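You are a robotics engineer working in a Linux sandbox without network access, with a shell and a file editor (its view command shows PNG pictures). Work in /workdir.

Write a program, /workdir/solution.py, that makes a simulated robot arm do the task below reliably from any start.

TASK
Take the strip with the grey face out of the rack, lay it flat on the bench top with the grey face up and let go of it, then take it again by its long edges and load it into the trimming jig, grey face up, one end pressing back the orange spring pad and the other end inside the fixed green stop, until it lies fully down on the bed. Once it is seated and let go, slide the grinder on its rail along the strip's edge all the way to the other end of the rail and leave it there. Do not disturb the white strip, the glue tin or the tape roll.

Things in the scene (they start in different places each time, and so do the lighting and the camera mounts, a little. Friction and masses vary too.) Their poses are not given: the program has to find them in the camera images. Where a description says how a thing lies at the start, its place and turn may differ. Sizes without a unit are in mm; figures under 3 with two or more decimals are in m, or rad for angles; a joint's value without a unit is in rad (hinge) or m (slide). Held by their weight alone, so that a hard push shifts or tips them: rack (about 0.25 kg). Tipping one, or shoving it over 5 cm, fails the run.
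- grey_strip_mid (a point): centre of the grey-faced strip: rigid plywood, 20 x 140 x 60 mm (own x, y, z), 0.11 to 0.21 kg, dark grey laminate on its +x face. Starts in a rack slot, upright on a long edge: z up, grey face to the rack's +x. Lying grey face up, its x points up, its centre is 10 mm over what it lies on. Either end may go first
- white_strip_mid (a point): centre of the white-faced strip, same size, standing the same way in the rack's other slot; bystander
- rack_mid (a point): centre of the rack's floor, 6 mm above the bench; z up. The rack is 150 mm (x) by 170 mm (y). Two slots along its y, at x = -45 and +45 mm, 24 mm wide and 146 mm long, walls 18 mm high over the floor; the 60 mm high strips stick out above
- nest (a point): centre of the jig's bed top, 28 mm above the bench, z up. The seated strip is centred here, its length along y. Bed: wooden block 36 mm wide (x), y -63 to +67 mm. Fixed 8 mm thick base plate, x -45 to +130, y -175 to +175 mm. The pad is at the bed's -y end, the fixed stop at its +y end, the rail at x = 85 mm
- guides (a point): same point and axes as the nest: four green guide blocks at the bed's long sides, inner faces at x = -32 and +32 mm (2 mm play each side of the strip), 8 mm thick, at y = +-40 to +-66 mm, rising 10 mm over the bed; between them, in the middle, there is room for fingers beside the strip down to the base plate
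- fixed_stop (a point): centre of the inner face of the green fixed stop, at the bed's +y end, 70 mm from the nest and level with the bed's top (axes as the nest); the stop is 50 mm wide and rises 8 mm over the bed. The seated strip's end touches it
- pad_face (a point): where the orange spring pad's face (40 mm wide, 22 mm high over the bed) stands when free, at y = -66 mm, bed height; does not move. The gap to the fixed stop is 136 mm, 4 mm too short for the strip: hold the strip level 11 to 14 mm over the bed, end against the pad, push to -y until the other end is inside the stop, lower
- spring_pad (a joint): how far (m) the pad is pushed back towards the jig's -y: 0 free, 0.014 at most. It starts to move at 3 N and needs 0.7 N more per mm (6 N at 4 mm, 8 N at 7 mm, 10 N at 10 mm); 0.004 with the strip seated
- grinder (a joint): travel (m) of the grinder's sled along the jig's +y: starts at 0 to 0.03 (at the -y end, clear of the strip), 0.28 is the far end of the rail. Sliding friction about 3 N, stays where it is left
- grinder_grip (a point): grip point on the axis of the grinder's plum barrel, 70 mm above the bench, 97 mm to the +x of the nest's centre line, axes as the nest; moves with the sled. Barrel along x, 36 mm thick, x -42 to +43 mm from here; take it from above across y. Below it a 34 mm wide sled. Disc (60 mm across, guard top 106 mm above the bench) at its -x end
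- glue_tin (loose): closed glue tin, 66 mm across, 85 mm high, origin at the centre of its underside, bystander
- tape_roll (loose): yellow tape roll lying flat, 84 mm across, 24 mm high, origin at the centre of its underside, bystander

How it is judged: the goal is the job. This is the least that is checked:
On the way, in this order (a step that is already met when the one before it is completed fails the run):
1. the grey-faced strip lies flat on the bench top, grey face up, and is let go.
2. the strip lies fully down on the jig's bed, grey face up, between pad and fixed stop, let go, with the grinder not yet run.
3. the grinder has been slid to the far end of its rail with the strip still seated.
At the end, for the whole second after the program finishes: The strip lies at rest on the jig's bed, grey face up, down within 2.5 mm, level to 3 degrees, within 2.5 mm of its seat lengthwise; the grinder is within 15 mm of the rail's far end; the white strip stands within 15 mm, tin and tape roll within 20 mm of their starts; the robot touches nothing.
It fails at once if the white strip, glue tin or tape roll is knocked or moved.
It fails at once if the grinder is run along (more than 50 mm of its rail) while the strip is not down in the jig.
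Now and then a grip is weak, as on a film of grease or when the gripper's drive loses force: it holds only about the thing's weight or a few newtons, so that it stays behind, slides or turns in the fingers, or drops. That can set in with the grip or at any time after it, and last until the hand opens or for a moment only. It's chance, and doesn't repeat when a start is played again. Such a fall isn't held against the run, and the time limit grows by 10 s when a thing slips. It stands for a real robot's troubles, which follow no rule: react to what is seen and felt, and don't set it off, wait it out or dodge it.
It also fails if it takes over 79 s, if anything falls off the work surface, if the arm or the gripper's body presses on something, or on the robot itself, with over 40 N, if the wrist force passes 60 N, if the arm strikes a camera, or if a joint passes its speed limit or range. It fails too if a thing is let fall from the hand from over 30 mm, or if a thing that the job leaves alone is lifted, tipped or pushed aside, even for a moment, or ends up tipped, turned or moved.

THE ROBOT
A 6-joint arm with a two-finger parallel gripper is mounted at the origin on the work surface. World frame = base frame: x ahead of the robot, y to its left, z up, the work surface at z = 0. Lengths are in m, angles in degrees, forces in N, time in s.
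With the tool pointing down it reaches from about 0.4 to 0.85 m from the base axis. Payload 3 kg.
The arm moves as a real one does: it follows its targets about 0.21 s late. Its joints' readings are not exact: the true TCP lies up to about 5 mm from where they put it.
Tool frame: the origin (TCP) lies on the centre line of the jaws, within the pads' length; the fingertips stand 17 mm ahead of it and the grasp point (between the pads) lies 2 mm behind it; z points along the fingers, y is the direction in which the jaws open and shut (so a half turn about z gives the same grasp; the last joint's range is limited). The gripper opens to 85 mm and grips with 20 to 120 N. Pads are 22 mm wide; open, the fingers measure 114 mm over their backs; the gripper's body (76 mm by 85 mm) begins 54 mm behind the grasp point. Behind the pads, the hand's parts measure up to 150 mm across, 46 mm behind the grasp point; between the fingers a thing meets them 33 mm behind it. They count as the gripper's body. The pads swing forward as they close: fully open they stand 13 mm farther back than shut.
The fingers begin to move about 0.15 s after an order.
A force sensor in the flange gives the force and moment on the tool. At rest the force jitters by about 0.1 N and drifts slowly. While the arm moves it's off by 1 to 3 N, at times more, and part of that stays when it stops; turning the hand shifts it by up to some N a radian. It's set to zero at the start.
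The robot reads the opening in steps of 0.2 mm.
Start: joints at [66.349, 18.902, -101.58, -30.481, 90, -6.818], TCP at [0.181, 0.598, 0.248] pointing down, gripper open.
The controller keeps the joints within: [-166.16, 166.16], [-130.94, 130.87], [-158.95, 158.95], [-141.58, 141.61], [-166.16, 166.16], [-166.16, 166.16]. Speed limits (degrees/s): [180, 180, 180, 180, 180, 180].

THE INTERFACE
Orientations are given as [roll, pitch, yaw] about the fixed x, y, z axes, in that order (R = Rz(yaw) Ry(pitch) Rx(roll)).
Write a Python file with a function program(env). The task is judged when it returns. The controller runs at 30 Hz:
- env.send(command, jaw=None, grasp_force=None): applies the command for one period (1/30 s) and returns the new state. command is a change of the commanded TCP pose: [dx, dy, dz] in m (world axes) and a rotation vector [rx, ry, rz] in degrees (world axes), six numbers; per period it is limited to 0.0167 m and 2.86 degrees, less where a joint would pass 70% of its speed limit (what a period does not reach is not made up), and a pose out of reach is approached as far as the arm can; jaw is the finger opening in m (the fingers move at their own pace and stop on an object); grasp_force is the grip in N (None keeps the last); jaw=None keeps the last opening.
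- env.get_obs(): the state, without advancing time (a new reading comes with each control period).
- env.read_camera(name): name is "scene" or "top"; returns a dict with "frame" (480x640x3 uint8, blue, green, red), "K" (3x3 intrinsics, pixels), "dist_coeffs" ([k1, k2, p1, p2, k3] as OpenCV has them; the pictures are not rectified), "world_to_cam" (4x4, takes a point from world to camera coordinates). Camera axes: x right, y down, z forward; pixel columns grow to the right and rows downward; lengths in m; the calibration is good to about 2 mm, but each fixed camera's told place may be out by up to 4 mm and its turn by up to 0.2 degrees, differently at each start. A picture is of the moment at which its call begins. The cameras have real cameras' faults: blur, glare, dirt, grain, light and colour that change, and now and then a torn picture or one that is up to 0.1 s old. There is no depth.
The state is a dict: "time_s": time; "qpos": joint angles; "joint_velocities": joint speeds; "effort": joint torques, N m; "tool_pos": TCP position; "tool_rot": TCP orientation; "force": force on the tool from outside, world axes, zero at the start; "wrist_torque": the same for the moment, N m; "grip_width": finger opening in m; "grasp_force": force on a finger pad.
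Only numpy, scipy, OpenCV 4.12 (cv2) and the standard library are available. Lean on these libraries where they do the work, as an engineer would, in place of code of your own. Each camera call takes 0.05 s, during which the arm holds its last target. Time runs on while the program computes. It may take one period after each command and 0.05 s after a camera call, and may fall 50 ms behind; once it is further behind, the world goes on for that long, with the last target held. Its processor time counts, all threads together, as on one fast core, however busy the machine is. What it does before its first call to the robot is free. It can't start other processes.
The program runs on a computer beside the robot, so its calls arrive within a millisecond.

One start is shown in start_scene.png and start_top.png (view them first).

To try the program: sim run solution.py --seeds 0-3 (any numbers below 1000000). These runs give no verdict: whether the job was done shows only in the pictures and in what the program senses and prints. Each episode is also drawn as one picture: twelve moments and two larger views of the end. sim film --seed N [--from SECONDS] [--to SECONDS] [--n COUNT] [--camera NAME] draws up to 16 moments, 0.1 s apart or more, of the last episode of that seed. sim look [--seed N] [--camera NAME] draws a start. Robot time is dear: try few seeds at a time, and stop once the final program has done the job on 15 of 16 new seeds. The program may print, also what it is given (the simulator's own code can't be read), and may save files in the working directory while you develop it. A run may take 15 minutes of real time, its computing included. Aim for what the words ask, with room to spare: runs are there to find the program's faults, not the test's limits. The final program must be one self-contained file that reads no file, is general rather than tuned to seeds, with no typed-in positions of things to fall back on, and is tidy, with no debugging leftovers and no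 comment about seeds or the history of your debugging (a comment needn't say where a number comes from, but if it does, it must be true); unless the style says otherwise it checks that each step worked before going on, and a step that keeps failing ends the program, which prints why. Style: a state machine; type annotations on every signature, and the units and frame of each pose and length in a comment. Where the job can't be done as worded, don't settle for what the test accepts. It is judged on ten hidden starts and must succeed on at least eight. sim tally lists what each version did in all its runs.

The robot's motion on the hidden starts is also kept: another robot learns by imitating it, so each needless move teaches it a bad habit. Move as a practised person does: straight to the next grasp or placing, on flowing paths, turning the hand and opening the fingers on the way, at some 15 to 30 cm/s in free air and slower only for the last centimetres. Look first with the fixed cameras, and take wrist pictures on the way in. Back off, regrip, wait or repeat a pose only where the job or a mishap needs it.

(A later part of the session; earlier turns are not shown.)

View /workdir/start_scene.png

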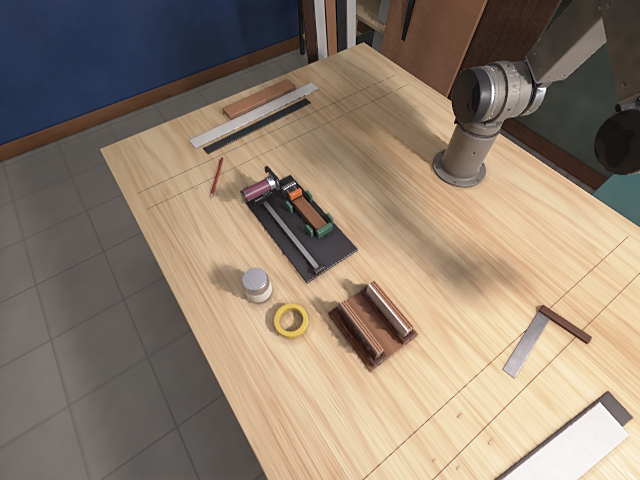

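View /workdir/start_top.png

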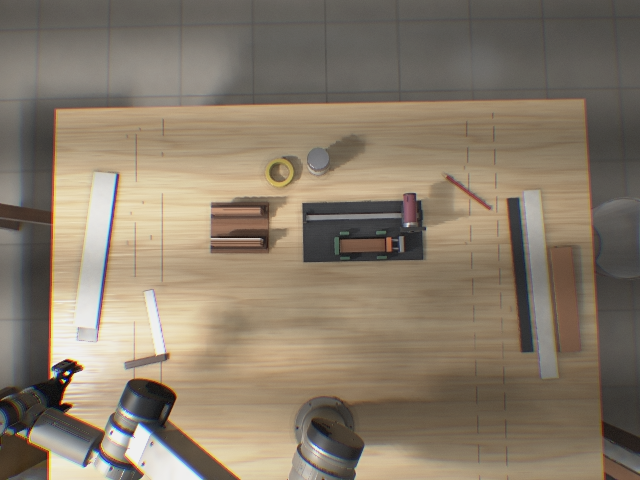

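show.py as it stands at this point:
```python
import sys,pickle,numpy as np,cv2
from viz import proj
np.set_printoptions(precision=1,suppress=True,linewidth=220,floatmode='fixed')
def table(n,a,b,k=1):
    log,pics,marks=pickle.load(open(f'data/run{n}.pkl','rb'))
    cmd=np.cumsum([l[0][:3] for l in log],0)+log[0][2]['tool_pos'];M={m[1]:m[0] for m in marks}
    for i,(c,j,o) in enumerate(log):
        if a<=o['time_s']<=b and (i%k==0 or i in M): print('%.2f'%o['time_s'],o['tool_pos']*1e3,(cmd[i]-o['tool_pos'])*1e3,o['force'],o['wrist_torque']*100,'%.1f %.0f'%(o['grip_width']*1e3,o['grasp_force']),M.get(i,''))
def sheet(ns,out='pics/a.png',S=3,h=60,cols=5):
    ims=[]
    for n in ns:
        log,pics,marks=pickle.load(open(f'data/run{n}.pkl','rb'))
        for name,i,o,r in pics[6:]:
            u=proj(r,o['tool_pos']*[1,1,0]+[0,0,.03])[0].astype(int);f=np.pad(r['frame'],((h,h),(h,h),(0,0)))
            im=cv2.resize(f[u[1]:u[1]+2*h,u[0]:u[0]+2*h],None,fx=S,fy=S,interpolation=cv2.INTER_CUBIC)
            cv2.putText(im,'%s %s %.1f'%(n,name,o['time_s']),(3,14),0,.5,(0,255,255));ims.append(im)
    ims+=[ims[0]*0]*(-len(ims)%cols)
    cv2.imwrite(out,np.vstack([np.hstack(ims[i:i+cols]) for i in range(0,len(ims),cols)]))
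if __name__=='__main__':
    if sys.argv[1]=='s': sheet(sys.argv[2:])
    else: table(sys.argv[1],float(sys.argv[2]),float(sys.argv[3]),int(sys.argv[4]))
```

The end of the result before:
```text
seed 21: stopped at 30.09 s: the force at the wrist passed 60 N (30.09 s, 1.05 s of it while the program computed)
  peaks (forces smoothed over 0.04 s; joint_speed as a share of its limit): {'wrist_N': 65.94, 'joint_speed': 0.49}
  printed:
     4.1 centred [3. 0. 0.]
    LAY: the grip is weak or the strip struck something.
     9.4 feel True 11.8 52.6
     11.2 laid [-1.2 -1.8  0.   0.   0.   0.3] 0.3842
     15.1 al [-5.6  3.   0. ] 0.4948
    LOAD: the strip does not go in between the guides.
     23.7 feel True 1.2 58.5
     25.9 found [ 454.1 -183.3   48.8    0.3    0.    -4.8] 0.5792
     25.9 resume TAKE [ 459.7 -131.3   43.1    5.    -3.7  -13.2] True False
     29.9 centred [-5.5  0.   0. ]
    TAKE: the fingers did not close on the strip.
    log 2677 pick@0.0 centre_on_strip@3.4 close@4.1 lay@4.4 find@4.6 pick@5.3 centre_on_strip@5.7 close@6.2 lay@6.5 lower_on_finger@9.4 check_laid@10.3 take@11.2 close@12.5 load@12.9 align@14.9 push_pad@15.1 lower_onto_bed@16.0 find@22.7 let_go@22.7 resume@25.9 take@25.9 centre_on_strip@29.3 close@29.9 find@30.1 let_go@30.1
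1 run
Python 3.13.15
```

```bash
cd /workdir && python3 show.py 2677 14.8 24.2 3; python3 show.py 2677 28.5 30.2 1; python3 show.py s 2677
```

View /workdir/pics/a.png

```text
14.82 [ 451.5 -156.9   64.5] [ 0.7 -2.1 -2.6] [-0.6  0.8 -1.3] [-6.5  0.1 -1.3] 58.3 75 
14.93 [ 451.9 -157.7   63.3] [ 0.3 -1.2 -1.4] [-0.4  0.9 -1.4] [-4.4  0.6 -2.3] 58.3 75 
15.11 [ 452.2 -158.4   62.6] [ 1.6 -1.9 -0.7] [ 0.1  0.9 -1.3] [-3.9 -0.2 -2.3] 58.3 75 push_pad
15.18 [ 452.4 -158.6   62.5] [ 3.3 -4.2 -0.9] [-0.8  1.1 -2.0] [-0.6  2.2 -2.5] 58.3 75 
15.28 [ 454.5 -160.6   63.3] [ 2.5 -5.8 -2.0] [ 0.3  1.1 -2.5] [-1.3  0.7 -1.6] 58.3 75 
15.38 [ 456.9 -163.7   64.0] [ 0.4 -6.3 -2.9] [-0.3  0.5 -1.6] [-2.7 -2.9 -1.2] 58.3 75 
15.47 [ 457.4 -166.6   62.9] [-0.6 -6.8 -2.2] [ 0.6  0.9 -1.4] [-3.3  1.0 -2.6] 58.3 75 
15.57 [ 457.5 -169.9   62.3] [-1.3 -6.3 -1.8] [ 0.4  0.7 -1.5] [-4.5  0.5 -1.2] 58.3 75 
15.68 [ 457.0 -173.0   61.7] [-1.3 -5.7 -1.6] [ 1.0  1.2 -1.2] [-3.6  0.4 -2.0] 58.3 75 
15.78 [ 456.6 -175.3   61.2] [-1.0 -5.7 -1.4] [ 1.5  5.6 -0.9] [ 66.8 -11.5  -7.6] 58.3 75 
15.88 [ 456.2 -177.8   60.8] [-0.6 -4.7 -1.3] [1.6 6.5 0.1] [ 92.0 -10.8  -9.7] 58.3 75 
15.97 [ 456.0 -179.7   60.4] [-0.3 -3.6 -1.2] [ 0.8  8.2 -0.5] [115.5  -4.2 -17.4] 58.3 75 
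16.01 [ 456.0 -180.3   60.3] [-0.3 -3.1 -1.4] [ 0.7  8.3 -0.3] [121.8  -2.1 -18.5] 58.3 75 lower_onto_bed
16.07 [ 455.9 -181.1   60.0] [-0.2 -2.2 -1.9] [0.6 8.9 0.2] [132.6  -0.9 -19.8] 58.3 75 
16.18 [ 455.7 -181.8   59.1] [ 0.1 -1.6 -2.1] [ 1.4  8.9 -0.0] [138.9 -13.0 -16.1] 58.3 75 
16.27 [ 455.6 -181.7   57.8] [ 0.4 -1.7 -1.9] [-1.1 11.3 11.8] [143.0 -17.5 -19.0] 58.3 77 
16.38 [ 456.0 -182.0   57.6] [-0.1 -1.4  0.8] [-6.4 13.1 25.6] [190.1  58.2 -35.9] 58.3 78 
16.48 [ 456.1 -182.0   57.6] [-1.7 -1.2  3.7] [-6.9 13.1 25.5] [195.0  68.3 -35.7] 58.3 78 
16.57 [ 456.1 -182.1   57.9] [-2.8 -1.1  3.5] [1.0 9.7 5.6] [138.4 -36.6 -21.8] 58.3 76 
16.68 [ 455.9 -182.6   58.6] [-3.1 -0.5  2.8] [ 1.8  9.4 -0.6] [156.4 -30.3 -14.7] 58.3 75 
16.77 [ 455.9 -183.1   59.3] [-3.4  0.0  2.0] [ 0.1  9.7 -3.2] [180.2 -10.9 -22.8] 58.3 75 
16.88 [ 455.8 -183.1   59.6] [-3.3 -0.0  1.8] [ 2.7  9.8 -2.3] [168.7 -57.8  -4.8] 58.3 76 
16.98 [ 455.4 -183.0   59.6] [-3.0 -0.1  1.8] [ 2.8  9.5 -1.8] [163.6 -55.2  -6.0] 58.3 76 
17.07 [ 455.2 -182.9   59.6] [-2.8 -0.2  1.8] [ 2.8  9.7 -2.0] [162.0 -54.0  -6.1] 58.3 76 
17.18 [ 455.1 -182.9   59.6] [-2.7 -0.2  1.8] [ 3.2  9.6 -1.8] [160.8 -57.6  -4.1] 58.3 76 
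17.27 [ 455.1 -182.9   59.6] [-2.7 -0.2  1.8] [ 3.2  9.6 -1.7] [161.9 -57.5  -4.6] 58.3 76 
17.38 [ 455.1 -182.9   59.6] [-2.6 -0.2  1.8] [ 3.2  9.8 -1.5] [160.3 -57.8  -4.4] 58.3 76 
17.48 [ 455.1 -182.9   59.6] [-2.6 -0.2  1.1] [ 3.3  9.3 -1.5] [160.5 -59.4  -3.9] 58.3 76 
17.57 [ 455.1 -182.9   59.6] [-2.6 -0.2 -0.0] [ 3.2  9.8 -1.5] [160.8 -59.7  -3.7] 58.3 76 
17.68 [ 455.1 -182.9   59.6] [-2.6 -0.2 -1.1] [ 3.2  9.3 -1.7] [160.3 -58.6  -4.6] 58.3 76 
17.77 [ 455.1 -182.9   59.6] [-2.6 -0.2 -2.2] [ 3.4  9.5 -1.4] [160.7 -58.9  -3.9] 58.3 76 
17.88 [ 455.2 -183.0   59.2] [-2.8 -0.1 -2.9] [-1.5  9.9  0.4] [154.7  30.2 -35.9] 58.3 76 
17.98 [ 455.3 -183.0   58.2] [-2.9 -0.1 -3.1] [0.2 9.8 1.9] [156.3   5.9 -25.3] 58.3 76 
18.07 [ 455.6 -183.2   57.6] [-3.1  0.1  0.7] [-4.9 12.1 14.5] [170.3  59.2 -39.2] 58.3 78 
18.18 [ 455.8 -183.3   57.6] [-3.3  0.2  3.7] [-4.6 11.3 13.6] [168.7  50.2 -38.7] 58.3 77 
18.27 [ 455.8 -183.4   57.9] [-3.5  0.3  3.4] [-1.7  9.4  3.5] [142.3  32.2 -42.2] 58.3 76 
18.38 [ 455.6 -183.2   58.7] [-3.2  0.1  2.6] [ 3.4  9.0 -1.9] [165.2 -58.5  -4.6] 58.3 76 
18.48 [ 455.4 -183.1   59.3] [-3.1 -0.0  2.0] [ 2.0  8.9 -3.4] [178.3 -37.3  -9.9] 58.3 76 
18.57 [ 455.4 -183.1   59.6] [-3.1 -0.0  1.7] [ 1.1  9.0 -3.4] [179.0 -24.1 -15.0] 58.3 75 
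18.68 [ 455.4 -183.1   59.7] [-3.1 -0.0  1.6] [ 1.0  9.1 -3.5] [177.9 -20.2 -17.3] 58.3 75 
18.77 [ 455.4 -183.1   59.8] [-3.1 -0.0  1.5] [ 1.2  8.9 -3.3] [178.5 -19.9 -17.4] 58.3 75 
18.88 [ 455.4 -183.1   59.8] [-3.1 -0.0  1.5] [ 1.0  9.4 -3.5] [178.2 -21.0 -16.8] 58.3 76 
18.98 [ 455.4 -183.1   59.8] [-3.1 -0.0  1.5] [ 1.2  8.8 -3.3] [178.1 -22.2 -16.5] 58.3 76 
19.07 [ 455.4 -183.1   59.8] [-3.1 -0.0  1.5] [ 1.1  9.2 -3.2] [178.0 -21.8 -16.3] 58.3 76 
19.18 [ 455.4 -183.1   59.8] [-3.1 -0.0  1.5] [ 1.3  9.2 -3.4] [179.0 -22.3 -16.3] 58.3 76 
19.27 [ 455.4 -183.1   59.8] [-3.1 -0.0  0.4] [ 1.6  9.2 -3.4] [179.6 -22.0 -15.4] 58.3 76 
19.38 [ 455.4 -183.1   59.8] [-3.1 -0.0 -0.7] [ 1.3  9.1 -3.6] [178.5 -21.8 -16.4] 58.3 76 
19.48 [ 455.4 -183.1   59.8] [-3.1 -0.0 -1.8] [ 1.0  9.4 -3.3] [179.4 -22.4 -16.4] 58.3 76 
19.57 [ 455.3 -183.0   59.7] [-3.0 -0.0 -2.8] [ 2.6  9.0 -2.5] [171.1 -41.8 -10.8] 58.3 76 
19.68 [ 455.4 -183.1   58.9] [-3.1 -0.0 -3.1] [ 0.1  8.6 -0.1] [158.5   5.9 -24.3] 58.3 76 
19.77 [ 455.4 -183.1   58.0] [-3.1  0.0 -3.3] [-0.8 10.2  4.5] [156.8  18.6 -29.9] 58.3 76 
19.88 [ 455.7 -183.3   57.7] [-3.4  0.2  0.9] [-2.6 10.1  8.1] [146.1  33.5 -39.2] 58.3 77 
19.98 [ 455.7 -183.3   57.7] [-3.4  0.2  3.9] [-1.9  9.7  7.8] [142.6  24.6 -37.1] 58.3 77 
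20.07 [ 455.6 -183.2   58.7] [-3.4  0.1  2.9] [ 3.0  9.1 -1.6] [165.1 -53.6  -6.1] 58.3 76 
20.18 [ 455.5 -183.1   59.4] [-3.3  0.0  2.1] [ 1.4  9.5 -3.1] [176.9 -29.8 -14.9] 58.3 76 
20.27 [ 455.4 -183.1   59.9] [-3.2  0.0  1.7] [ 0.6  9.3 -3.2] [178.2 -21.1 -17.9] 58.3 75 
20.38 [ 455.4 -183.1   60.1] [-3.2  0.0  1.5] [ 0.4  9.1 -3.3] [178.7 -20.3 -18.7] 58.3 75 
20.48 [ 455.4 -183.1   60.2] [-3.2  0.0  1.4] [ 0.5  9.0 -3.5] [180.0 -19.6 -18.9] 58.3 75 
20.57 [ 455.2 -182.9   60.1] [-3.0 -0.2  1.5] [ 2.8  8.7 -2.6] [169.0 -57.4  -2.6] 58.3 76 
20.68 [ 455.1 -182.9   60.1] [-2.9 -0.2  1.5] [ 3.1  9.0 -2.5] [167.9 -61.7  -2.0] 58.3 76 
20.77 [ 455.1 -182.9   60.1] [-2.9 -0.2  1.5] [ 3.1  9.0 -2.8] [168.3 -61.9  -2.9] 58.3 76 
20.88 [ 455.1 -182.9   60.1] [-3.0 -0.2  1.5] [ 3.1  8.9 -2.7] [168.5 -61.1  -2.4] 58.3 76 
20.98 [ 455.1 -182.9   60.1] [-2.9 -0.2  0.7] [ 3.1  8.7 -2.7] [168.1 -60.9  -1.9] 58.3 76 
21.07 [ 455.1 -182.9   60.1] [-3.0 -0.2 -0.4] [ 3.0  8.8 -2.9] [168.9 -61.1  -2.2] 58.3 76 
21.18 [ 455.1 -182.9   60.1] [-2.9 -0.2 -1.5] [ 3.3  8.6 -2.7] [168.5 -61.4  -1.8] 58.3 76 
21.27 [ 455.1 -182.9   60.1] [-2.9 -0.2 -2.6] [ 3.2  8.6 -2.7] [167.8 -61.0  -2.4] 58.3 76 
21.38 [ 455.0 -182.9   59.4] [-2.8 -0.2 -2.9] [-0.9  9.0  0.6] [153.6  16.2 -29.0] 58.3 76 
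21.48 [ 455.1 -182.9   58.4] [-2.9 -0.2 -3.1] [0.4 9.6 0.9] [154.4  -6.6 -22.7] 58.3 76 
21.57 [ 455.2 -183.0   57.7] [-3.0 -0.1 -3.4] [-4.3 10.6 12.7] [165.0  52.7 -38.2] 58.3 77 
21.68 [ 455.6 -183.2   57.6] [-3.4  0.1  0.7] [-4.5 11.8 15.7] [165.4  42.3 -40.0] 58.3 78 
21.77 [ 455.6 -183.2   57.6] [-3.4  0.2  3.7] [-4.2 11.5 14.0] [160.4  30.6 -39.8] 58.3 78 
21.88 [ 455.4 -183.1   58.4] [-3.3 -0.0  2.9] [ 3.5  9.0 -0.1] [148.9 -64.6  -5.0] 58.3 76 
21.98 [ 455.2 -183.0   59.0] [-3.0 -0.1  2.2] [ 2.5  9.1 -3.1] [172.4 -52.3  -5.4] 58.3 76 
22.07 [ 455.1 -182.9   59.4] [-3.0 -0.2  1.9] [ 2.0  9.4 -3.3] [174.6 -31.6 -12.6] 58.3 76 
22.18 [ 455.1 -182.9   59.6] [-3.0 -0.2  1.7] [ 1.6  9.2 -3.4] [176.0 -25.0 -15.4] 58.3 76 
22.27 [ 455.1 -182.9   59.6] [-2.9 -0.2  1.6] [ 1.6  9.0 -3.9] [177.0 -25.4 -15.1] 58.3 76 
22.38 [ 455.1 -182.9   59.7] [-3.0 -0.2  1.6] [ 1.5  9.3 -3.8] [177.4 -27.3 -14.6] 58.3 76 
22.48 [ 455.1 -182.9   59.7] [-2.9 -0.2  1.6] [ 1.4  8.9 -4.1] [178.0 -28.5 -13.6] 58.3 76 
22.57 [ 455.1 -182.9   59.7] [-3.0 -0.2  1.5] [ 1.4  8.9 -4.1] [177.3 -29.4 -14.3] 58.3 76 
22.68 [ 455.1 -182.9   59.7] [-3.0 -0.2  1.5] [ 1.4  9.1 -4.3] [177.8 -29.5 -13.7] 58.3 76 
22.74 [ 455.1 -182.9   59.7] [-3.0 -0.2  1.5] [ 1.3  9.0 -4.0] [177.9 -28.8 -14.2] 58.3 76 let_go
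22.77 [ 455.1 -182.9   59.7] [-3.0 -0.2  1.5] [ 1.7  9.1 -4.2] [177.8 -29.1 -13.9] 58.3 76 
22.88 [ 455.1 -182.9   59.7] [-2.9 -0.2  1.5] [ 1.7  8.9 -4.1] [178.7 -29.2 -14.9] 58.3 76 
22.98 [ 455.1 -182.9   59.7] [-3.0 -0.2  1.5] [ 1.1  9.2 -4.0] [177.8 -28.9 -14.3] 58.3 76 
23.07 [ 455.1 -182.9   59.7] [-3.0 -0.2  1.5] [ 1.6  9.0 -3.7] [177.5 -29.2 -14.4] 58.3 76 
23.18 [ 455.1 -182.9   59.7] [-3.0 -0.2  1.5] [ 1.5  9.1 -3.7] [178.3 -28.9 -14.3] 58.3 76 
23.27 [ 455.1 -182.9   59.7] [-3.0 -0.2  1.6] [ 1.6  9.3 -4.1] [177.6 -29.9 -14.2] 58.3 76 
23.38 [ 455.1 -182.9   59.7] [-2.9 -0.2  1.6] [ 1.5  9.3 -4.2] [177.6 -29.0 -14.2] 58.3 76 
23.48 [ 455.1 -182.9   59.7] [-2.9 -0.2 -0.4] [ 1.4  9.0 -4.0] [177.5 -29.4 -13.5] 58.3 76 
23.57 [ 455.1 -182.9   59.7] [-2.9 -0.2 -2.4] [ 1.7  9.2 -3.6] [177.4 -28.7 -14.6] 58.3 76 
23.68 [ 455.0 -182.8   59.3] [-2.8 -0.3 -4.0] [ 2.3  8.9 -1.9] [161.3 -51.2  -6.2] 58.3 76 
23.77 [ 455.1 -182.9   58.1] [-2.9 -0.2  1.4] [-1.0 10.4  2.7] [155.3  20.1 -30.8] 58.3 76 feel
23.88 [ 455.1 -182.9   58.0] [-3.0 -0.1  1.5] [-1.5 10.0  3.3] [143.8  28.8 -37.4] 58.3 76 
23.98 [ 454.9 -183.5   58.0] [-2.8  0.4  1.4] [-0.2  0.5  0.3] [-2.7  1.7 -1.5] 68.8 0 
24.07 [ 453.7 -183.2   57.9] [-1.6  0.1  1.7] [-0.1  0.1  0.0] [-3.4  0.3 -1.6] 82.2 0 
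24.18 [ 453.2 -183.0   58.8] [-1.1 -0.1  3.8] [0.1 1.0 0.2] [-2.4  1.7 -1.6] 84.0 0 
28.52 [ 455.6 -129.4   92.5] [  2.0  -3.7 -22.9] [ 0.3  0.4 -0.1] [-10.6   8.9  -0.4] 85.0 0 
28.55 [ 455.8 -130.1   88.5] [  1.8  -3.0 -20.4] [ 0.2  1.1 -0.2] [-10.0   8.7  -0.5] 85.0 0 
28.58 [ 456.1 -130.6   85.0] [  1.7  -2.4 -18.0] [ 0.0 -0.2  0.3] [-8.5  8.1  0.5] 85.0 0 
28.62 [ 456.3 -130.8   81.8] [  1.5  -2.1 -16.0] [ 0.5  0.2 -0.2] [-9.0  8.6  0.9] 85.0 0 
28.65 [ 456.5 -131.0   79.0] [  1.4  -1.8 -14.4] [-0.5 -0.1  0.2] [-8.1  8.0  1.6] 85.0 0 
28.68 [ 456.7 -131.1   76.6] [  1.4  -1.6 -13.1] [-0.0  0.2  0.0] [-9.4  9.3  0.4] 85.0 0 
28.72 [ 456.8 -131.1   74.4] [  1.3  -1.5 -12.1] [0.4 0.3 0.3] [-7.4  8.5 -0.3] 85.0 0 
28.75 [ 457.2 -131.1   72.5] [  1.1  -1.4 -11.4] [0.3 0.7 0.4] [-7.7  8.5 -0.2] 85.0 0 
28.78 [ 457.5 -131.1   70.7] [  0.8  -1.4 -10.8] [ 0.6  0.5 -0.1] [-6.3  7.3  1.3] 85.0 0 
28.82 [ 457.8 -131.1   69.1] [  0.6  -1.3 -10.2] [ 0.7  0.8 -0.1] [-6.5  6.3 -1.4] 85.0 0 
28.85 [ 457.9 -131.3   67.4] [ 0.6 -1.1 -9.7] [0.9 0.4 0.6] [-8.4  8.0  1.4] 85.0 0 
28.88 [ 458.0 -131.5   65.8] [ 0.6 -0.8 -9.3] [0.3 0.1 0.8] [-8.6  8.4  0.1] 85.0 0 
28.92 [ 458.1 -131.6   64.3] [ 0.6 -0.5 -9.0] [0.0 0.4 0.5] [-9.2  8.4 -2.1] 85.0 0 
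28.95 [ 458.2 -131.7   62.9] [ 0.6 -0.4 -8.6] [0.6 1.0 0.2] [-8.6  7.6 -0.2] 85.0 0 
28.98 [ 458.3 -131.8   61.5] [ 0.6 -0.2 -8.2] [0.1 0.6 0.7] [-7.8  8.8  0.6] 85.0 0 
29.02 [ 458.4 -131.8   60.2] [ 0.5 -0.1 -7.7] [0.6 0.1 0.3] [-7.8  8.0  1.3] 85.0 0 
29.05 [ 458.5 -131.9   58.9] [ 0.5 -0.0 -7.1] [0.8 0.4 0.9] [-8.2  7.7  1.2] 85.0 0 
29.08 [ 458.6 -131.9   57.7] [ 0.5  0.0 -6.4] [0.4 0.6 1.1] [-8.0  9.2  0.6] 85.0 0 
29.12 [ 458.6 -131.9   56.5] [ 0.4  0.0 -5.6] [0.2 0.6 0.4] [-7.6  7.8 -0.5] 85.0 0 
29.15 [ 458.7 -131.9   55.5] [ 0.4  0.0 -4.7] [0.2 0.5 1.0] [-7.9  7.5 -0.1] 85.0 0 
29.18 [ 458.8 -131.9   54.6] [ 0.3  0.1 -3.8] [ 0.3 -0.0  0.9] [-8.6  7.7 -0.3] 85.0 0 
29.22 [ 458.8 -131.9   53.9] [ 0.3  0.0 -3.1] [0.1 0.0 0.8] [-8.3  8.3  0.8] 85.0 0 
29.25 [ 458.9 -131.9   53.2] [ 0.2  0.1 -2.5] [0.4 0.4 1.2] [-9.3  8.3  0.2] 85.0 0 
29.28 [ 458.9 -131.9   52.7] [ 0.2  0.1 -2.0] [0.4 0.1 1.0] [-8.6  8.6  1.0] 85.0 0 
29.32 [ 458.9 -131.9   52.3] [ 0.2  0.1 -1.6] [0.3 0.3 1.2] [-9.3  9.2  0.2] 85.0 0 centre_on_strip
29.35 [ 459.0 -131.9   52.1] [ 0.1  0.0 -1.3] [0.5 0.4 0.9] [-8.8  9.2 -0.1] 85.0 0 
29.38 [ 459.0 -131.9   51.9] [ 0.1  0.1 -1.1] [0.6 0.6 0.7] [-8.6  8.7  0.9] 85.0 0 
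29.42 [ 459.0 -131.9   51.7] [ 0.1  0.1 -1.0] [0.8 0.5 0.5] [-7.5  8.4  0.9] 85.0 0 
29.45 [ 459.0 -131.9   51.6] [ 0.1  0.1 -0.9] [1.0 0.4 0.4] [-8.6  8.5  1.2] 83.7 0 
29.48 [ 459.0 -131.9   51.5] [ 0.0  0.1 -0.8] [0.9 0.0 0.9] [-7.9  8.7  1.8] 81.0 0 
29.52 [ 459.0 -131.9   51.5] [ 0.0  0.1 -0.7] [0.7 0.3 0.5] [-7.7  8.4  1.3] 79.0 0 
29.55 [ 459.1 -131.9   51.4] [ 0.0  0.1 -0.7] [0.7 0.1 1.0] [-7.9  8.7  1.8] 77.0 0 
29.58 [ 459.1 -131.9   51.4] [ 0.0  0.1 -0.7] [0.9 0.5 0.5] [-8.4  9.2  1.3] 75.0 0 
29.62 [ 459.1 -131.9   51.4] [ 0.0  0.1 -0.6] [0.6 0.5 0.5] [-7.8 10.2  1.7] 73.0 0 
29.65 [ 459.0 -131.9   51.4] [ 0.1  0.1 -0.6] [-14.9   3.0  16.9] [ 81.1 350.5  20.3] 71.0 8 
29.68 [ 459.0 -132.0   51.4] [-5.2  1.4 -1.0] [-36.9   9.3  41.1] [226.8 811.7  47.4] 69.8 20 
29.72 [ 459.0 -132.0   51.5] [-5.3  1.4 -1.1] [-36.4   9.9  38.9] [240.5 812.8  44.2] 69.8 19 
29.75 [ 459.2 -132.1   51.8] [-5.5  1.5 -1.4] [-34.8   8.6  38.0] [224.6 771.8  42.3] 68.8 19 
29.78 [ 459.8 -132.4   52.5] [-6.1  1.8 -2.1] [-22.2   5.8  27.6] [147.2 503.5  27.3] 66.8 13 
29.82 [ 460.4 -132.6   53.2] [-6.6  2.0 -2.8] [0.6 0.3 0.6] [-4.3  1.2 -0.5] 67.8 0 
29.85 [ 460.5 -132.6   53.6] [-6.7  2.0 -3.2] [0.3 0.9 0.7] [-6.2  4.4 -0.7] 70.6 0 
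29.88 [ 460.1 -132.5   53.6] [-6.3  1.9 -3.2] [-0.0  0.6  0.9] [-7.0  5.4 -1.6] 71.0 0 
29.92 [ 459.5 -132.3   53.5] [-5.7  1.7 -3.1] [0.4 0.4 0.7] [-8.2  6.7 -0.8] 71.0 0 close
29.95 [ 458.7 -132.1   53.3] [-4.9  1.5 -2.9] [1.0 0.8 0.4] [-7.6  8.5  0.2] 71.0 0 
29.98 [ 457.9 -131.9   53.0] [-4.2  1.3 -2.6] [0.7 0.8 1.0] [-7.9  8.7 -0.3] 71.0 0 
30.02 [ 457.2 -131.7   52.6] [-3.4  1.1 -2.2] [0.6 0.6 0.2] [-7.7 10.1  1.0] 71.0 0 
30.05 [ 456.6 -131.5   52.3] [-2.9  0.9 -1.9] [0.6 0.3 2.1] [-5.3 12.2  0.7] 69.6 1 
30.08 [ 455.7 -131.4   52.1] [-1.9  0.8 -1.7] [-68.1  13.0  95.5] [ 413.9 1513.8  104.1] 65.6 50
```

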